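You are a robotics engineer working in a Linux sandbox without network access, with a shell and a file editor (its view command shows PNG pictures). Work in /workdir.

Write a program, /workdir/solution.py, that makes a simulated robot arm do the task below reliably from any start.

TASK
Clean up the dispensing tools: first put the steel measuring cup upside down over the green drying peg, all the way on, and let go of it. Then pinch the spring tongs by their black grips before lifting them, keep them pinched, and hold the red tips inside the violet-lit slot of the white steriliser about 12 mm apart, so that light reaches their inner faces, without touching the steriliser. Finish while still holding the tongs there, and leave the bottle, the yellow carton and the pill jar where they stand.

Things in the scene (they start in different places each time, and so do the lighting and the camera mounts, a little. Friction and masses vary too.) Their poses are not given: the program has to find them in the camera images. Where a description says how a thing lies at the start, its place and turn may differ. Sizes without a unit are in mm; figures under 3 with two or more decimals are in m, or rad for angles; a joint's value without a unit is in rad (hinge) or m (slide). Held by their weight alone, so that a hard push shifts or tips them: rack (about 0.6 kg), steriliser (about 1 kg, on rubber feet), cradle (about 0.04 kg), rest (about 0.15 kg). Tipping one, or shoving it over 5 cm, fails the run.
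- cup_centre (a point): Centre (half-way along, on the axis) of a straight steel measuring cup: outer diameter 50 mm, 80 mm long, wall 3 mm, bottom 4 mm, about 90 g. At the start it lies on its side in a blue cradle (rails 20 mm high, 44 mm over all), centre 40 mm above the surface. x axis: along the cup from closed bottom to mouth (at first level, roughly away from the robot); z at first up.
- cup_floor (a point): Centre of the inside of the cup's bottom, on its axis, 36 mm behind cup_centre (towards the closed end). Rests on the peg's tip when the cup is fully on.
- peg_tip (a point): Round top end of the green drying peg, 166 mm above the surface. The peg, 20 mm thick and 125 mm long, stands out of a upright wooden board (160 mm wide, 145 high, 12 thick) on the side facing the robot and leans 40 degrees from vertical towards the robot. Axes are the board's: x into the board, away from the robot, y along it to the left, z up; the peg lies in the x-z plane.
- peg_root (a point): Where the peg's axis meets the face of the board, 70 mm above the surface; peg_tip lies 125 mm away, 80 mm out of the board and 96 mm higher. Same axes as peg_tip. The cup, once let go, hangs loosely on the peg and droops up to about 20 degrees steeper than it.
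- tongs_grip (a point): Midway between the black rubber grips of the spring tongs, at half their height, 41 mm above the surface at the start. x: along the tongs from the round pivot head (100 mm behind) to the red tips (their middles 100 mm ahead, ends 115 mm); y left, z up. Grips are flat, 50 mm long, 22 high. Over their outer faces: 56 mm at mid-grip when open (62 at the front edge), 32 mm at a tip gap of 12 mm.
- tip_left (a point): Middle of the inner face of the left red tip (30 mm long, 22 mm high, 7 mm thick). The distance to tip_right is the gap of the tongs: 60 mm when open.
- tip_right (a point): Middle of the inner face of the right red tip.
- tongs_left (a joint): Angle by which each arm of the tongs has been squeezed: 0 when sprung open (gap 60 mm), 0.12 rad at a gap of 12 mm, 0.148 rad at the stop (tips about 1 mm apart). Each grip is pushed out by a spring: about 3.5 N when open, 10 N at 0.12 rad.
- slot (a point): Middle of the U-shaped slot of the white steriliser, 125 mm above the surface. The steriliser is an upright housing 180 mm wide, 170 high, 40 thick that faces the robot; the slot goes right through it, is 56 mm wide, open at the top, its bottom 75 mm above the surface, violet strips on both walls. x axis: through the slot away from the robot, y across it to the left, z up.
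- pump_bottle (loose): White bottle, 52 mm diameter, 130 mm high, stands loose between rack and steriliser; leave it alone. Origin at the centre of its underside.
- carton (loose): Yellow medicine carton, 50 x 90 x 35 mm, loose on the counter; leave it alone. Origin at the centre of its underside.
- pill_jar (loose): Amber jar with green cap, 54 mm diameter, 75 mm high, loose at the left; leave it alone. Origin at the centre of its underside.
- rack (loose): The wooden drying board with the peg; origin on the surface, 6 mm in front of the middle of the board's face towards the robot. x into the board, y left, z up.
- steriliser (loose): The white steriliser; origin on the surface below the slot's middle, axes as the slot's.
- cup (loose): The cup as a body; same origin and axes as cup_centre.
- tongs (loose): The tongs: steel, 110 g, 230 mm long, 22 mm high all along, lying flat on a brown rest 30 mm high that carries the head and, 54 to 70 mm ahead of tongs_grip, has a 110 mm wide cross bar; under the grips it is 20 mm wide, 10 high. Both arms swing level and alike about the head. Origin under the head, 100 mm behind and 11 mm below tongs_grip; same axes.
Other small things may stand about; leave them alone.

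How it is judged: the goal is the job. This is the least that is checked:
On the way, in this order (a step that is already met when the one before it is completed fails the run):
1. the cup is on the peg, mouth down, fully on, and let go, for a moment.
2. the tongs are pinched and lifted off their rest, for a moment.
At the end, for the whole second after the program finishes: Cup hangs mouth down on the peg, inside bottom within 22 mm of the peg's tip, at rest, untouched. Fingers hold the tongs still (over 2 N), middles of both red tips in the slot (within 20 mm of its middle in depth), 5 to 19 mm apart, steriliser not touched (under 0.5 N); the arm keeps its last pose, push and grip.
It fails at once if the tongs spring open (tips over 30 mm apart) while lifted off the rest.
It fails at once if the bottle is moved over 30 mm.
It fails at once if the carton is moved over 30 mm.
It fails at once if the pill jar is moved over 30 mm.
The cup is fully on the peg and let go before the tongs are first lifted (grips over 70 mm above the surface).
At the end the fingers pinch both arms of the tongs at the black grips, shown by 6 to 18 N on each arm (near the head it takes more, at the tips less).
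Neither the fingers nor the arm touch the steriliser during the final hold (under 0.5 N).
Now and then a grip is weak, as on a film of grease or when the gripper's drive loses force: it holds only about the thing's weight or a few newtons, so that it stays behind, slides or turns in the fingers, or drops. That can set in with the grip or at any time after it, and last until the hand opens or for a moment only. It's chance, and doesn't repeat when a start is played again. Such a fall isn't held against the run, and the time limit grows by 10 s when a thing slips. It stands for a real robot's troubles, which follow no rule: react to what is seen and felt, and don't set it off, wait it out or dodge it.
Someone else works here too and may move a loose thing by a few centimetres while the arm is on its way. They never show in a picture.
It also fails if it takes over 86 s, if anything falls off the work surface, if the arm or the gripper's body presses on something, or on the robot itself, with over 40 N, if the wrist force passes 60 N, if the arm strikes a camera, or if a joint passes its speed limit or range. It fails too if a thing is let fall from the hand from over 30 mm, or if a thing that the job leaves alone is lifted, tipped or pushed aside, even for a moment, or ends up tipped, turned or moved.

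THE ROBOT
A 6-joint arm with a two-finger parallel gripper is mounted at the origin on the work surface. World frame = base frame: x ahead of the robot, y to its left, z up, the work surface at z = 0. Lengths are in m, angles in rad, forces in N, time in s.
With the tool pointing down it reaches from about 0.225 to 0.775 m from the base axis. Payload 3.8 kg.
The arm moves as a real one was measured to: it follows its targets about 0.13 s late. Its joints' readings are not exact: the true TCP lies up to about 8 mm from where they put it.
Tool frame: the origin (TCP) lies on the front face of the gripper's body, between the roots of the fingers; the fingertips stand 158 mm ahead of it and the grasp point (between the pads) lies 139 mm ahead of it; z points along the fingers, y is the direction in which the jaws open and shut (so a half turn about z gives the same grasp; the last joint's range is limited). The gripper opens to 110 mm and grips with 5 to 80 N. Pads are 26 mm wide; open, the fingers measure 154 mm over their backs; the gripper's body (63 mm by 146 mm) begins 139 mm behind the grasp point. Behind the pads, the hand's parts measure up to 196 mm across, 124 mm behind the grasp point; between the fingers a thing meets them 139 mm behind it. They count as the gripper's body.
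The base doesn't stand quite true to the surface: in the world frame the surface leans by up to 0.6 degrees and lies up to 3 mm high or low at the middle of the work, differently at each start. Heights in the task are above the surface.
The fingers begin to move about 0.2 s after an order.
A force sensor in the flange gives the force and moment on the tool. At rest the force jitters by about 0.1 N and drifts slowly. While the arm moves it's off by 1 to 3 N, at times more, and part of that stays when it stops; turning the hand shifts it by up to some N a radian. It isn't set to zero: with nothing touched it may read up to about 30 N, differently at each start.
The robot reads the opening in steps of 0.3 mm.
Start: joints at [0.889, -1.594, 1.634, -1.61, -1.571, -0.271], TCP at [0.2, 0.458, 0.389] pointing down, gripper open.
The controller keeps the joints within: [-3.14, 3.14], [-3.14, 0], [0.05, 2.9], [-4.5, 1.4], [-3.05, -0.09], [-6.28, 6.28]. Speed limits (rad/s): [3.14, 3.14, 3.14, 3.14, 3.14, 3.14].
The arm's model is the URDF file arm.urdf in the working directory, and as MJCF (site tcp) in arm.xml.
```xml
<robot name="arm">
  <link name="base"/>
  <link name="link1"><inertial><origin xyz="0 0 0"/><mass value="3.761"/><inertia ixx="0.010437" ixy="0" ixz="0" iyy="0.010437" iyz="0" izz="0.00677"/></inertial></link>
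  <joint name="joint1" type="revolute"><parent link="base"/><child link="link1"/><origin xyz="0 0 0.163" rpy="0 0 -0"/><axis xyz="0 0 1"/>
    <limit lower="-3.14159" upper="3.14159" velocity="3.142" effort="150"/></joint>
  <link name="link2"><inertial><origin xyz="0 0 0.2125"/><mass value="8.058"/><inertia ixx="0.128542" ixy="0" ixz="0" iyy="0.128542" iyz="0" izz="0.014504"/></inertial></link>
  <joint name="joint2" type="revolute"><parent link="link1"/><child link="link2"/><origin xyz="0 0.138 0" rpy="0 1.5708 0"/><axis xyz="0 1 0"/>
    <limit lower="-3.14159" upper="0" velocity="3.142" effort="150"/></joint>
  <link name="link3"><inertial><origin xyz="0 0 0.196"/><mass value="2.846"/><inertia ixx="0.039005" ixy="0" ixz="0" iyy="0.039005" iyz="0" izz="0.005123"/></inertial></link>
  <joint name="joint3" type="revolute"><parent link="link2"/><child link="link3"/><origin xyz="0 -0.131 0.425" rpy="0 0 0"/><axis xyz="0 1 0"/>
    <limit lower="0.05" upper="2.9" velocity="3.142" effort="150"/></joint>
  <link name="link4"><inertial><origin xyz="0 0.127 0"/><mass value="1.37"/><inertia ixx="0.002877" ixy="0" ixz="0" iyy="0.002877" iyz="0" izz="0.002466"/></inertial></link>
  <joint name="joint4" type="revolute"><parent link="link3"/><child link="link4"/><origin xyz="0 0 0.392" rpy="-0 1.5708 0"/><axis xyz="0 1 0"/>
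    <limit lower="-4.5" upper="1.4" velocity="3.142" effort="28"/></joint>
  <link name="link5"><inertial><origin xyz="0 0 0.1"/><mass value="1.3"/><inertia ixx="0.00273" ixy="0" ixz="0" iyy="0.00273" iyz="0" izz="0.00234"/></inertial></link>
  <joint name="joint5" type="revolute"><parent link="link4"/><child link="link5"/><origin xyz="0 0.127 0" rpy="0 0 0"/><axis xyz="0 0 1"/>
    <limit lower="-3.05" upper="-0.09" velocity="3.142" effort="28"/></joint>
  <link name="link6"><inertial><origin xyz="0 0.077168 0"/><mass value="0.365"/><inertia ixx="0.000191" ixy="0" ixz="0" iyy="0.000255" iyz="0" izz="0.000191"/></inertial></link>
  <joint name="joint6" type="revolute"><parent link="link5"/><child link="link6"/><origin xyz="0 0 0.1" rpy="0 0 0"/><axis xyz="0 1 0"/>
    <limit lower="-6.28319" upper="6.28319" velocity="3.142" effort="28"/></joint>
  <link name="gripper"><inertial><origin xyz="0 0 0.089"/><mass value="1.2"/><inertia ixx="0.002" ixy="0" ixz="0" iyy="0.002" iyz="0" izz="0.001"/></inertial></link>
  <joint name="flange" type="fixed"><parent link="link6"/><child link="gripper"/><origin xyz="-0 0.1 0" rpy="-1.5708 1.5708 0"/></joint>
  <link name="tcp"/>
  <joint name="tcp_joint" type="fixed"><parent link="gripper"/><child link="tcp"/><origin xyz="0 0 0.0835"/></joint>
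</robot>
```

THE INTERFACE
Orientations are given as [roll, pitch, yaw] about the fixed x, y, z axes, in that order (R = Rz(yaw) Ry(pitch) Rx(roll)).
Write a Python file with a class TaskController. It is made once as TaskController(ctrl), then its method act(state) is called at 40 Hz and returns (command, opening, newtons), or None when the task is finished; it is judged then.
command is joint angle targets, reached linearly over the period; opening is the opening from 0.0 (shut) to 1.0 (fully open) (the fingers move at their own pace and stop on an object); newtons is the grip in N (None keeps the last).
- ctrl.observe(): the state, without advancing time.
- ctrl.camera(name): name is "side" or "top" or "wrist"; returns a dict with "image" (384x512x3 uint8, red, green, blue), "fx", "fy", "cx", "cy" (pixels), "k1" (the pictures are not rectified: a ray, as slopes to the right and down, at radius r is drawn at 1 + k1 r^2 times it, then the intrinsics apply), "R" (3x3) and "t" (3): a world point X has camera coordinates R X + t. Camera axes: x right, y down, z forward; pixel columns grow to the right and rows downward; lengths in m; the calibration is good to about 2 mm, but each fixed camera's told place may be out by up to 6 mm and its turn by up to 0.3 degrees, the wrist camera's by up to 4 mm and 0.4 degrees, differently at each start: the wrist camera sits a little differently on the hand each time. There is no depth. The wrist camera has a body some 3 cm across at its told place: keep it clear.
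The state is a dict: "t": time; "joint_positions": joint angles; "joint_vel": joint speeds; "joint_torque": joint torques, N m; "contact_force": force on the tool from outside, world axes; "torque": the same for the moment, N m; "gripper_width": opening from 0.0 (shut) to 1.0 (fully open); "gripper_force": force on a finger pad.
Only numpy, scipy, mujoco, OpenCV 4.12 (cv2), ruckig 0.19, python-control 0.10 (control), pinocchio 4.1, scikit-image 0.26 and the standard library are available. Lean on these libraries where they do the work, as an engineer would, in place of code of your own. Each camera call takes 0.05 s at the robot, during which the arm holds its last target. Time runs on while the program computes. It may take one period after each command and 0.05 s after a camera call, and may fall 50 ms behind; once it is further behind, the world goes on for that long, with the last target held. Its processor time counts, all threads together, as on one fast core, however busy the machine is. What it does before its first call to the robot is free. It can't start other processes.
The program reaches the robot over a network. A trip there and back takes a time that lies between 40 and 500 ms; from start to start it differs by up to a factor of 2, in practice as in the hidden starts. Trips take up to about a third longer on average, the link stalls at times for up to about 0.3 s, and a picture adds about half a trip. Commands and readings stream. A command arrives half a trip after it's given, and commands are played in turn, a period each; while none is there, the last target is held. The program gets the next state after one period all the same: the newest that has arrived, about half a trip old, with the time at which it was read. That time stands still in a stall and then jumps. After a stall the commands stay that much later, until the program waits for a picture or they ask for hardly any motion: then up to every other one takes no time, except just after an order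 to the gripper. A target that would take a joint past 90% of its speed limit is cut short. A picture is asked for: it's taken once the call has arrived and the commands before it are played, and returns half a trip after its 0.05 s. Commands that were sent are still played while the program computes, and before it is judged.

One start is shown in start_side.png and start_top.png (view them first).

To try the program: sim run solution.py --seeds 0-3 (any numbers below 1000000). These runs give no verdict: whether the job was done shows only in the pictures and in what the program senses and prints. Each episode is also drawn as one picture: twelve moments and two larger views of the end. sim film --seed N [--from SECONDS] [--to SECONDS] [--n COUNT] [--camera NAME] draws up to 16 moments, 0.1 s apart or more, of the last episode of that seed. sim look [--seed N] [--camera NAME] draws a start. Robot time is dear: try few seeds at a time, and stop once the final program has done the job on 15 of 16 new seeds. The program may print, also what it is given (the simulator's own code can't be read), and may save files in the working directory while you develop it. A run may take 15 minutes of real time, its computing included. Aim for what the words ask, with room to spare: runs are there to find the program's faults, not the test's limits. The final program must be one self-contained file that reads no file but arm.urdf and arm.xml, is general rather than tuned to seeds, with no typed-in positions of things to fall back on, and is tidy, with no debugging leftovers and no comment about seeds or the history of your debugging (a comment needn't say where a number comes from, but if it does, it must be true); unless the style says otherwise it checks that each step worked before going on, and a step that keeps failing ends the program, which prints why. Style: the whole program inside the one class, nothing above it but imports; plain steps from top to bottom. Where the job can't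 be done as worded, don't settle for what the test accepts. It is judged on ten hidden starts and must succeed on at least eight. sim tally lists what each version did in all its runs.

View /workdir/start_side.png

View /workdir/start_top.png

```bash
cd /workdir; ls -la; cat arm.xml; sim --help; nproc; which python python3
```

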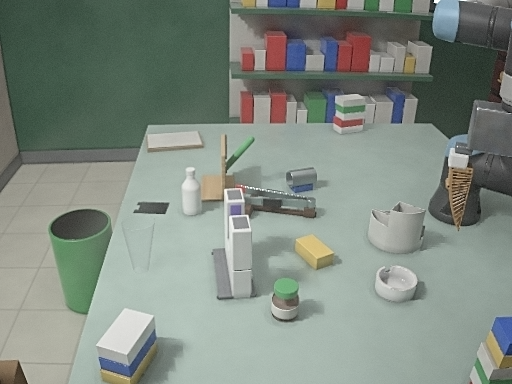

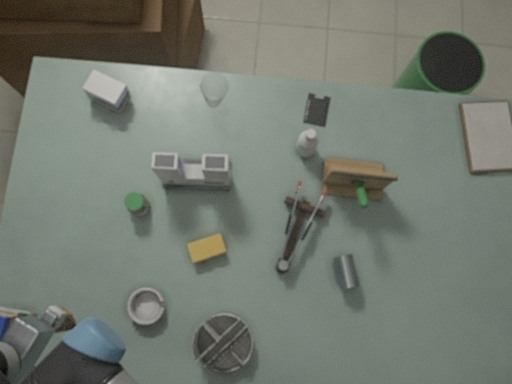

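```text
total 524
drwxr-xr-x  3 agent agent   4096 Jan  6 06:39 .
drwxr-xr-x 23 root  root    4096 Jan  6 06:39 ..
-rw-r--r--  1 agent agent   2853 Jan  1  1970 arm.urdf
-rw-r--r--  1 agent agent   1907 Jan  1  1970 arm.xml
drwxr-xr-x  2 agent agent   4096 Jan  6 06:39 pics
-rw-r--r--  1 agent agent 270727 Jan  1  1970 start_side.png
-rw-r--r--  1 agent agent 241271 Jan  1  1970 start_top.png
<mujoco model="arm">
  <compiler angle="radian" eulerseq="XYZ"/>
  <worldbody>
    <body name="link1" pos="0 0 0.163" euler="0 0 -0">
      <joint name="joint1" axis="0 0 1" range="-3.14159 3.14159" armature="2.93"/>
      <inertial pos="0 0 0" mass="3.761" fullinertia="0.010437 0.010437 0.00677 0 0 0"/>
      <body name="link2" pos="0 0.138 0" euler="0 1.5708 0">
        <joint name="joint2" axis="0 1 0" range="-3.14159 0" armature="2.94"/>
        <inertial pos="0 0 0.2125" mass="8.058" fullinertia="0.128542 0.128542 0.014504 0 0 0"/>
        <body name="link3" pos="0 -0.131 0.425" euler="0 0 0">
          <joint name="joint3" axis="0 1 0" range="0.05 2.9" armature="2.6"/>
          <inertial pos="0 0 0.196" mass="2.846" fullinertia="0.039005 0.039005 0.005123 0 0 0"/>
          <body name="link4" pos="0 0 0.392" euler="-0 1.5708 0">
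            <joint name="joint4" axis="0 1 0" range="-4.5 1.4" armature="0.307"/>
            <inertial pos="0 0.127 0" mass="1.37" fullinertia="0.002877 0.002877 0.002466 0 0 0"/>
            <body name="link5" pos="0 0.127 0" euler="0 0 0">
              <joint name="joint5" axis="0 0 1" range="-3.05 -0.09" armature="0.302"/>
              <inertial pos="0 0 0.1" mass="1.3" fullinertia="0.00273 0.00273 0.00234 0 0 0"/>
              <body name="link6" pos="0 0 0.1" euler="0 0 0">
                <joint name="joint6" axis="0 1 0" range="-6.28319 6.28319" armature="0.292"/>
                <inertial pos="0 0.077168 0" mass="0.365" fullinertia="0.000191 0.000255 0.000191 0 0 0"/>
                <body name="gripper" pos="-0 0.1 0" euler="-1.5708 1.5708 0">
                  <inertial pos="0 0 0.089" mass="1.2" diaginertia="0.002 0.002 0.001"/>
                  <site name="tcp" pos="0 0 0.0835"/>
                </body>
              </body>
            </body>
          </body>
        </body>
      </body>
    </body>
  </worldbody>
</mujoco>usage: sim [-h] {run,look,film,tally} ...

positional arguments:
  {run,look,film,tally}

options:
  -h, --help            show this help message and exit
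4
/bin/python
/bin/python3
```

```bash
cd /workdir; for c in run look film tally; do sim $c --help; done; ls pics; python -c "
import cv2
for n in ['side','top']:
    i=cv2.imread(f'start_{n}.png'); print(i.shape); cv2.imwrite(f'/tmp/{n}.png',cv2.resize(i,None,fx=3,fy=3,interpolation=cv2.INTER_CUBIC))"; python -c "import matplotlib; print('mpl')"
```

View /tmp/side.png

View /tmp/top.png

```text
usage: sim run [-h] [--seeds SEEDS] [--film] program

positional arguments:
  program

options:
  -h, --help     show this help message and exit
  --seeds SEEDS
  --film
usage: sim look [-h] [--seed SEED] [--camera CAMERA]

options:
  -h, --help       show this help message and exit
  --seed SEED
  --camera CAMERA
usage: sim film [-h] [--seed SEED] [--from START] [--to STOP] [--n N]
                [--camera CAMERA]

options:
  -h, --help       show this help message and exit
  --seed SEED
  --from START
  --to STOP
  --n N
  --camera CAMERA
usage: sim tally [-h] [program]

positional arguments:
  program

options:
  -h, --help  show this help message and exit
(384, 512, 3)
(384, 512, 3)
mpl
```

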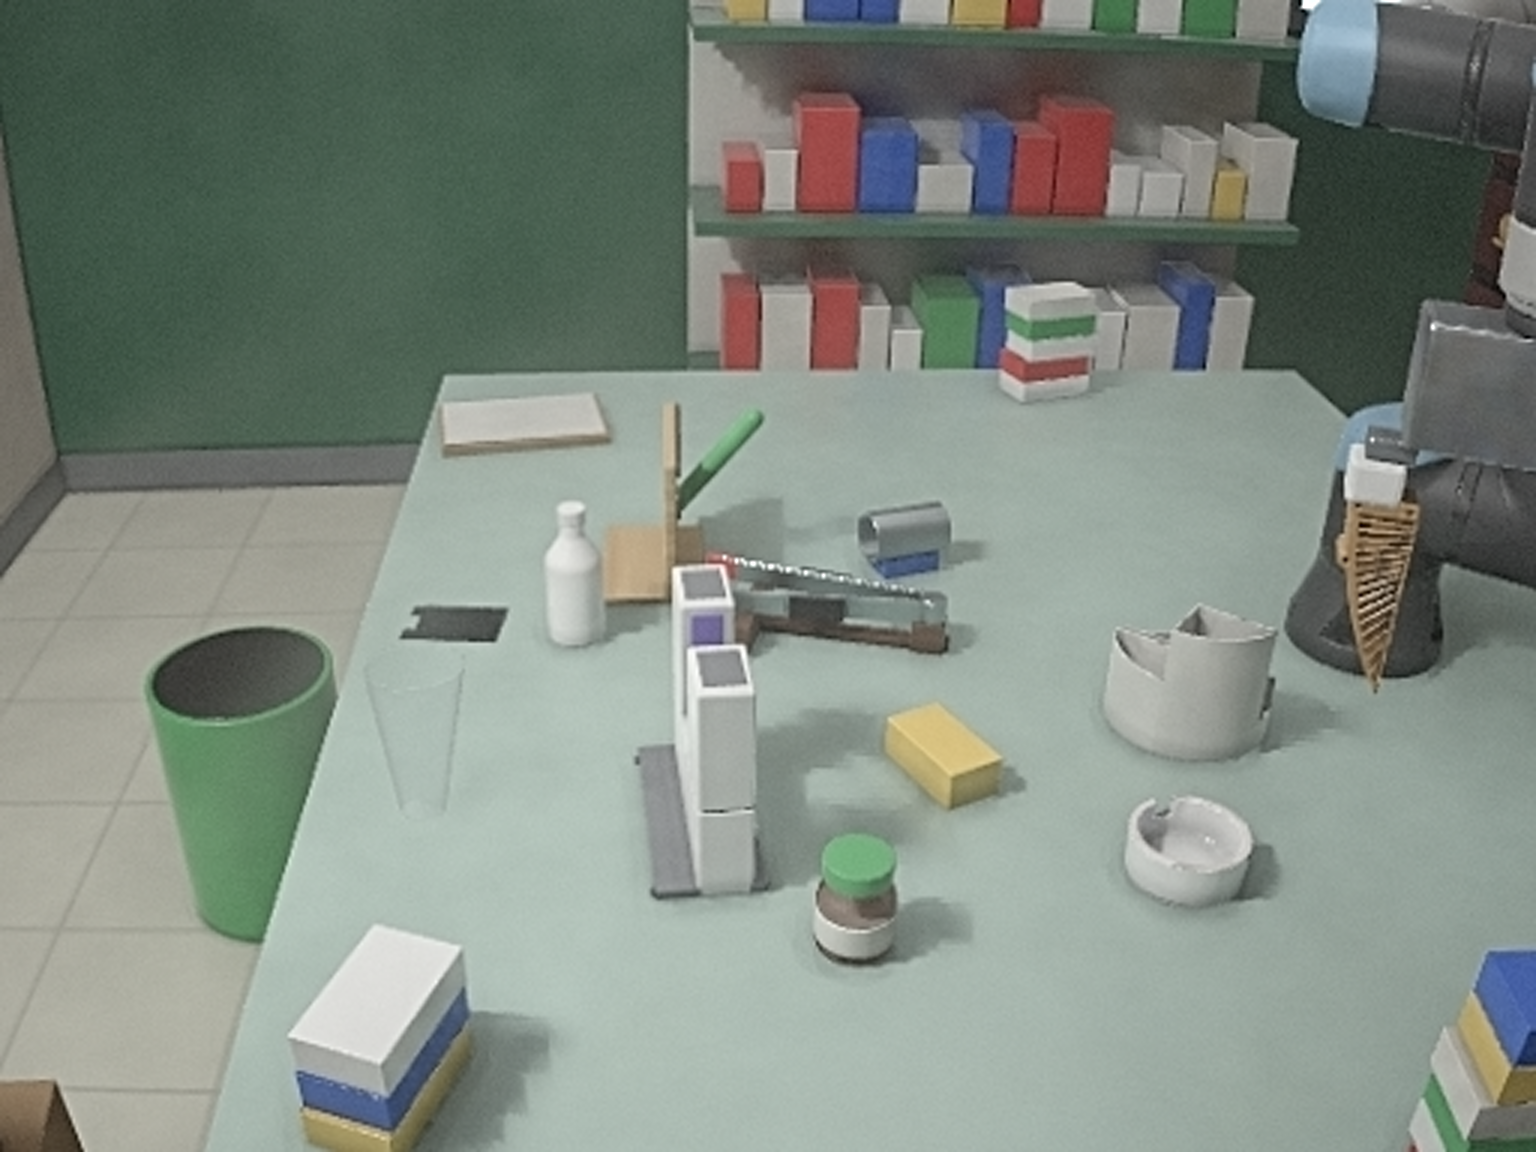

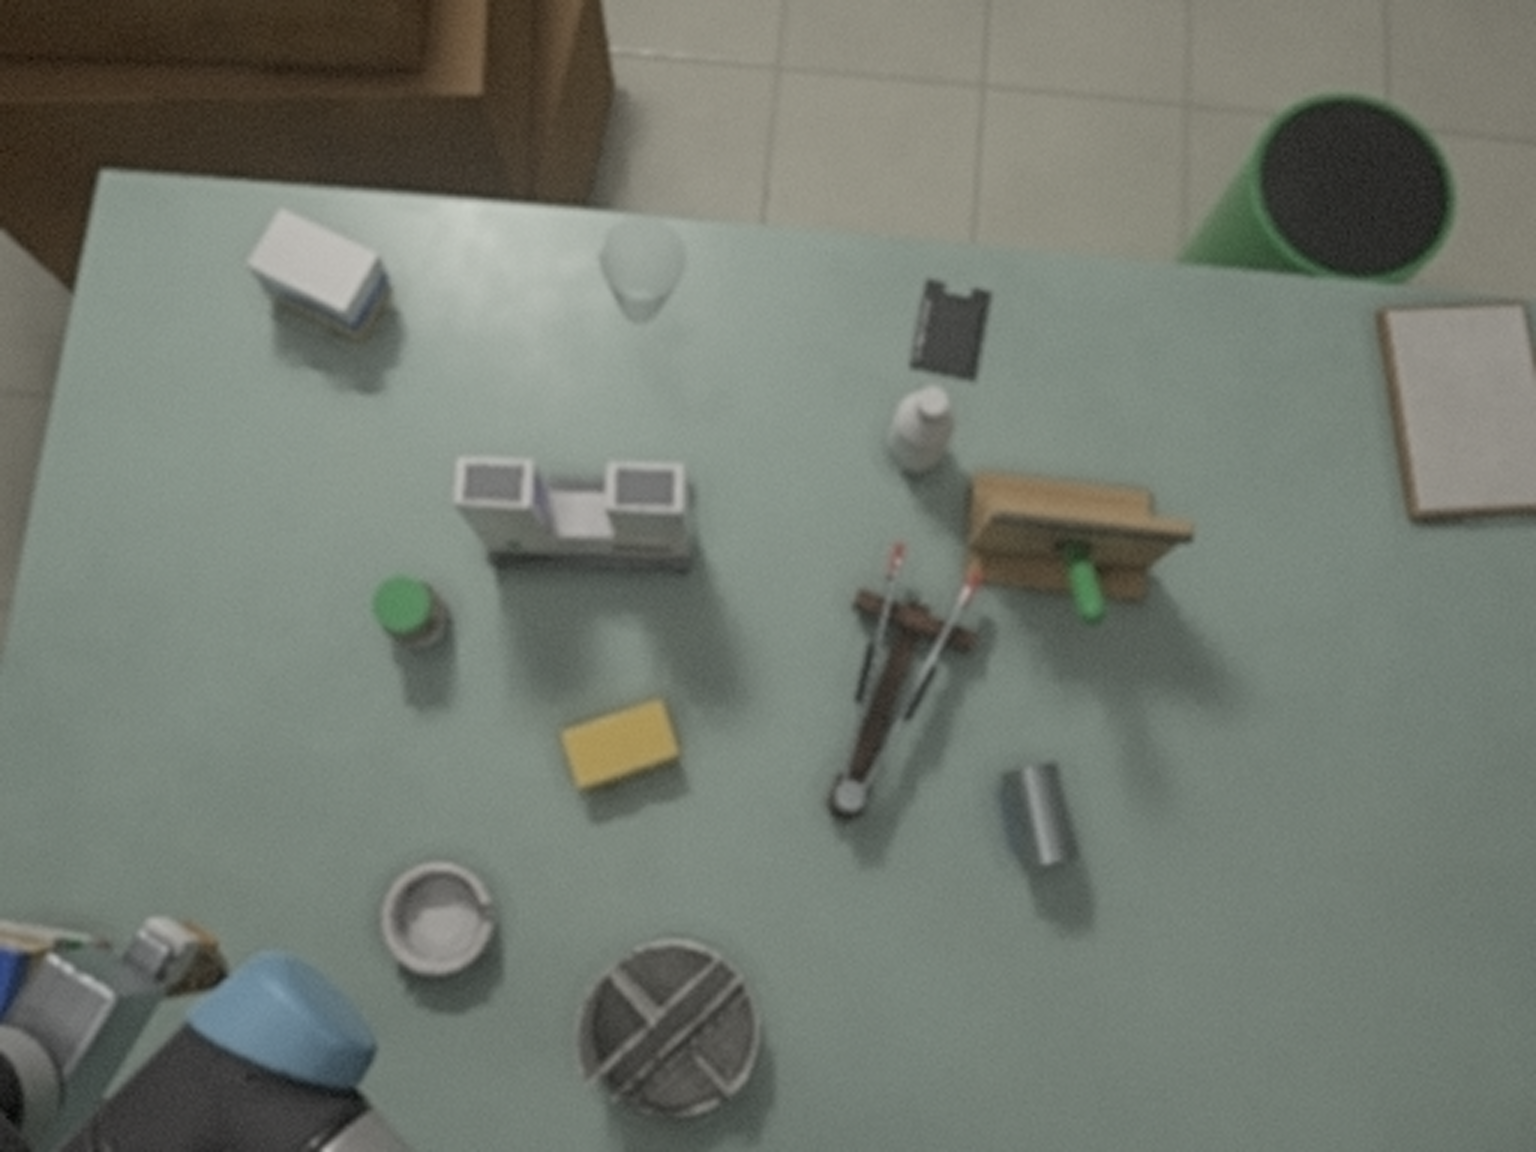

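```bash
cd /workdir; sim look --seed 1; sim look --seed 1 --camera wrist; sim look --seed 2 --camera top; ls -la pics .
```

```text
picture: /workdir/pics/look_1.png
picture: /workdir/pics/look_2.png
picture: /workdir/pics/look_3.png
.:
total 528
drwxr-xr-x  4 agent agent   4096 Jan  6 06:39 .
drwxr-xr-x 23 root  root    4096 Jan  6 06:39 ..
drwxr-xr-x  3 agent agent   4096 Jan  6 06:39 .config
-rw-r--r--  1 agent agent   2853 Jan  1  1970 arm.urdf
-rw-r--r--  1 agent agent   1907 Jan  1  1970 arm.xml
drwxr-xr-x  2 agent agent   4096 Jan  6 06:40 pics
-rw-r--r--  1 agent agent 270727 Jan  1  1970 start_side.png
-rw-r--r--  1 agent agent 241271 Jan  1  1970 start_top.png

pics:
total 764
drwxr-xr-x 2 agent agent   4096 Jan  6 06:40 .
drwxr-xr-x 4 agent agent   4096 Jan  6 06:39 ..
-rw-r--r-- 1 agent agent 269569 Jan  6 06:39 look_1.png
-rw-r--r-- 1 agent agent 254728 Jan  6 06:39 look_2.png
-rw-r--r-- 1 agent agent 242989 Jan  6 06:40 look_3.png
```

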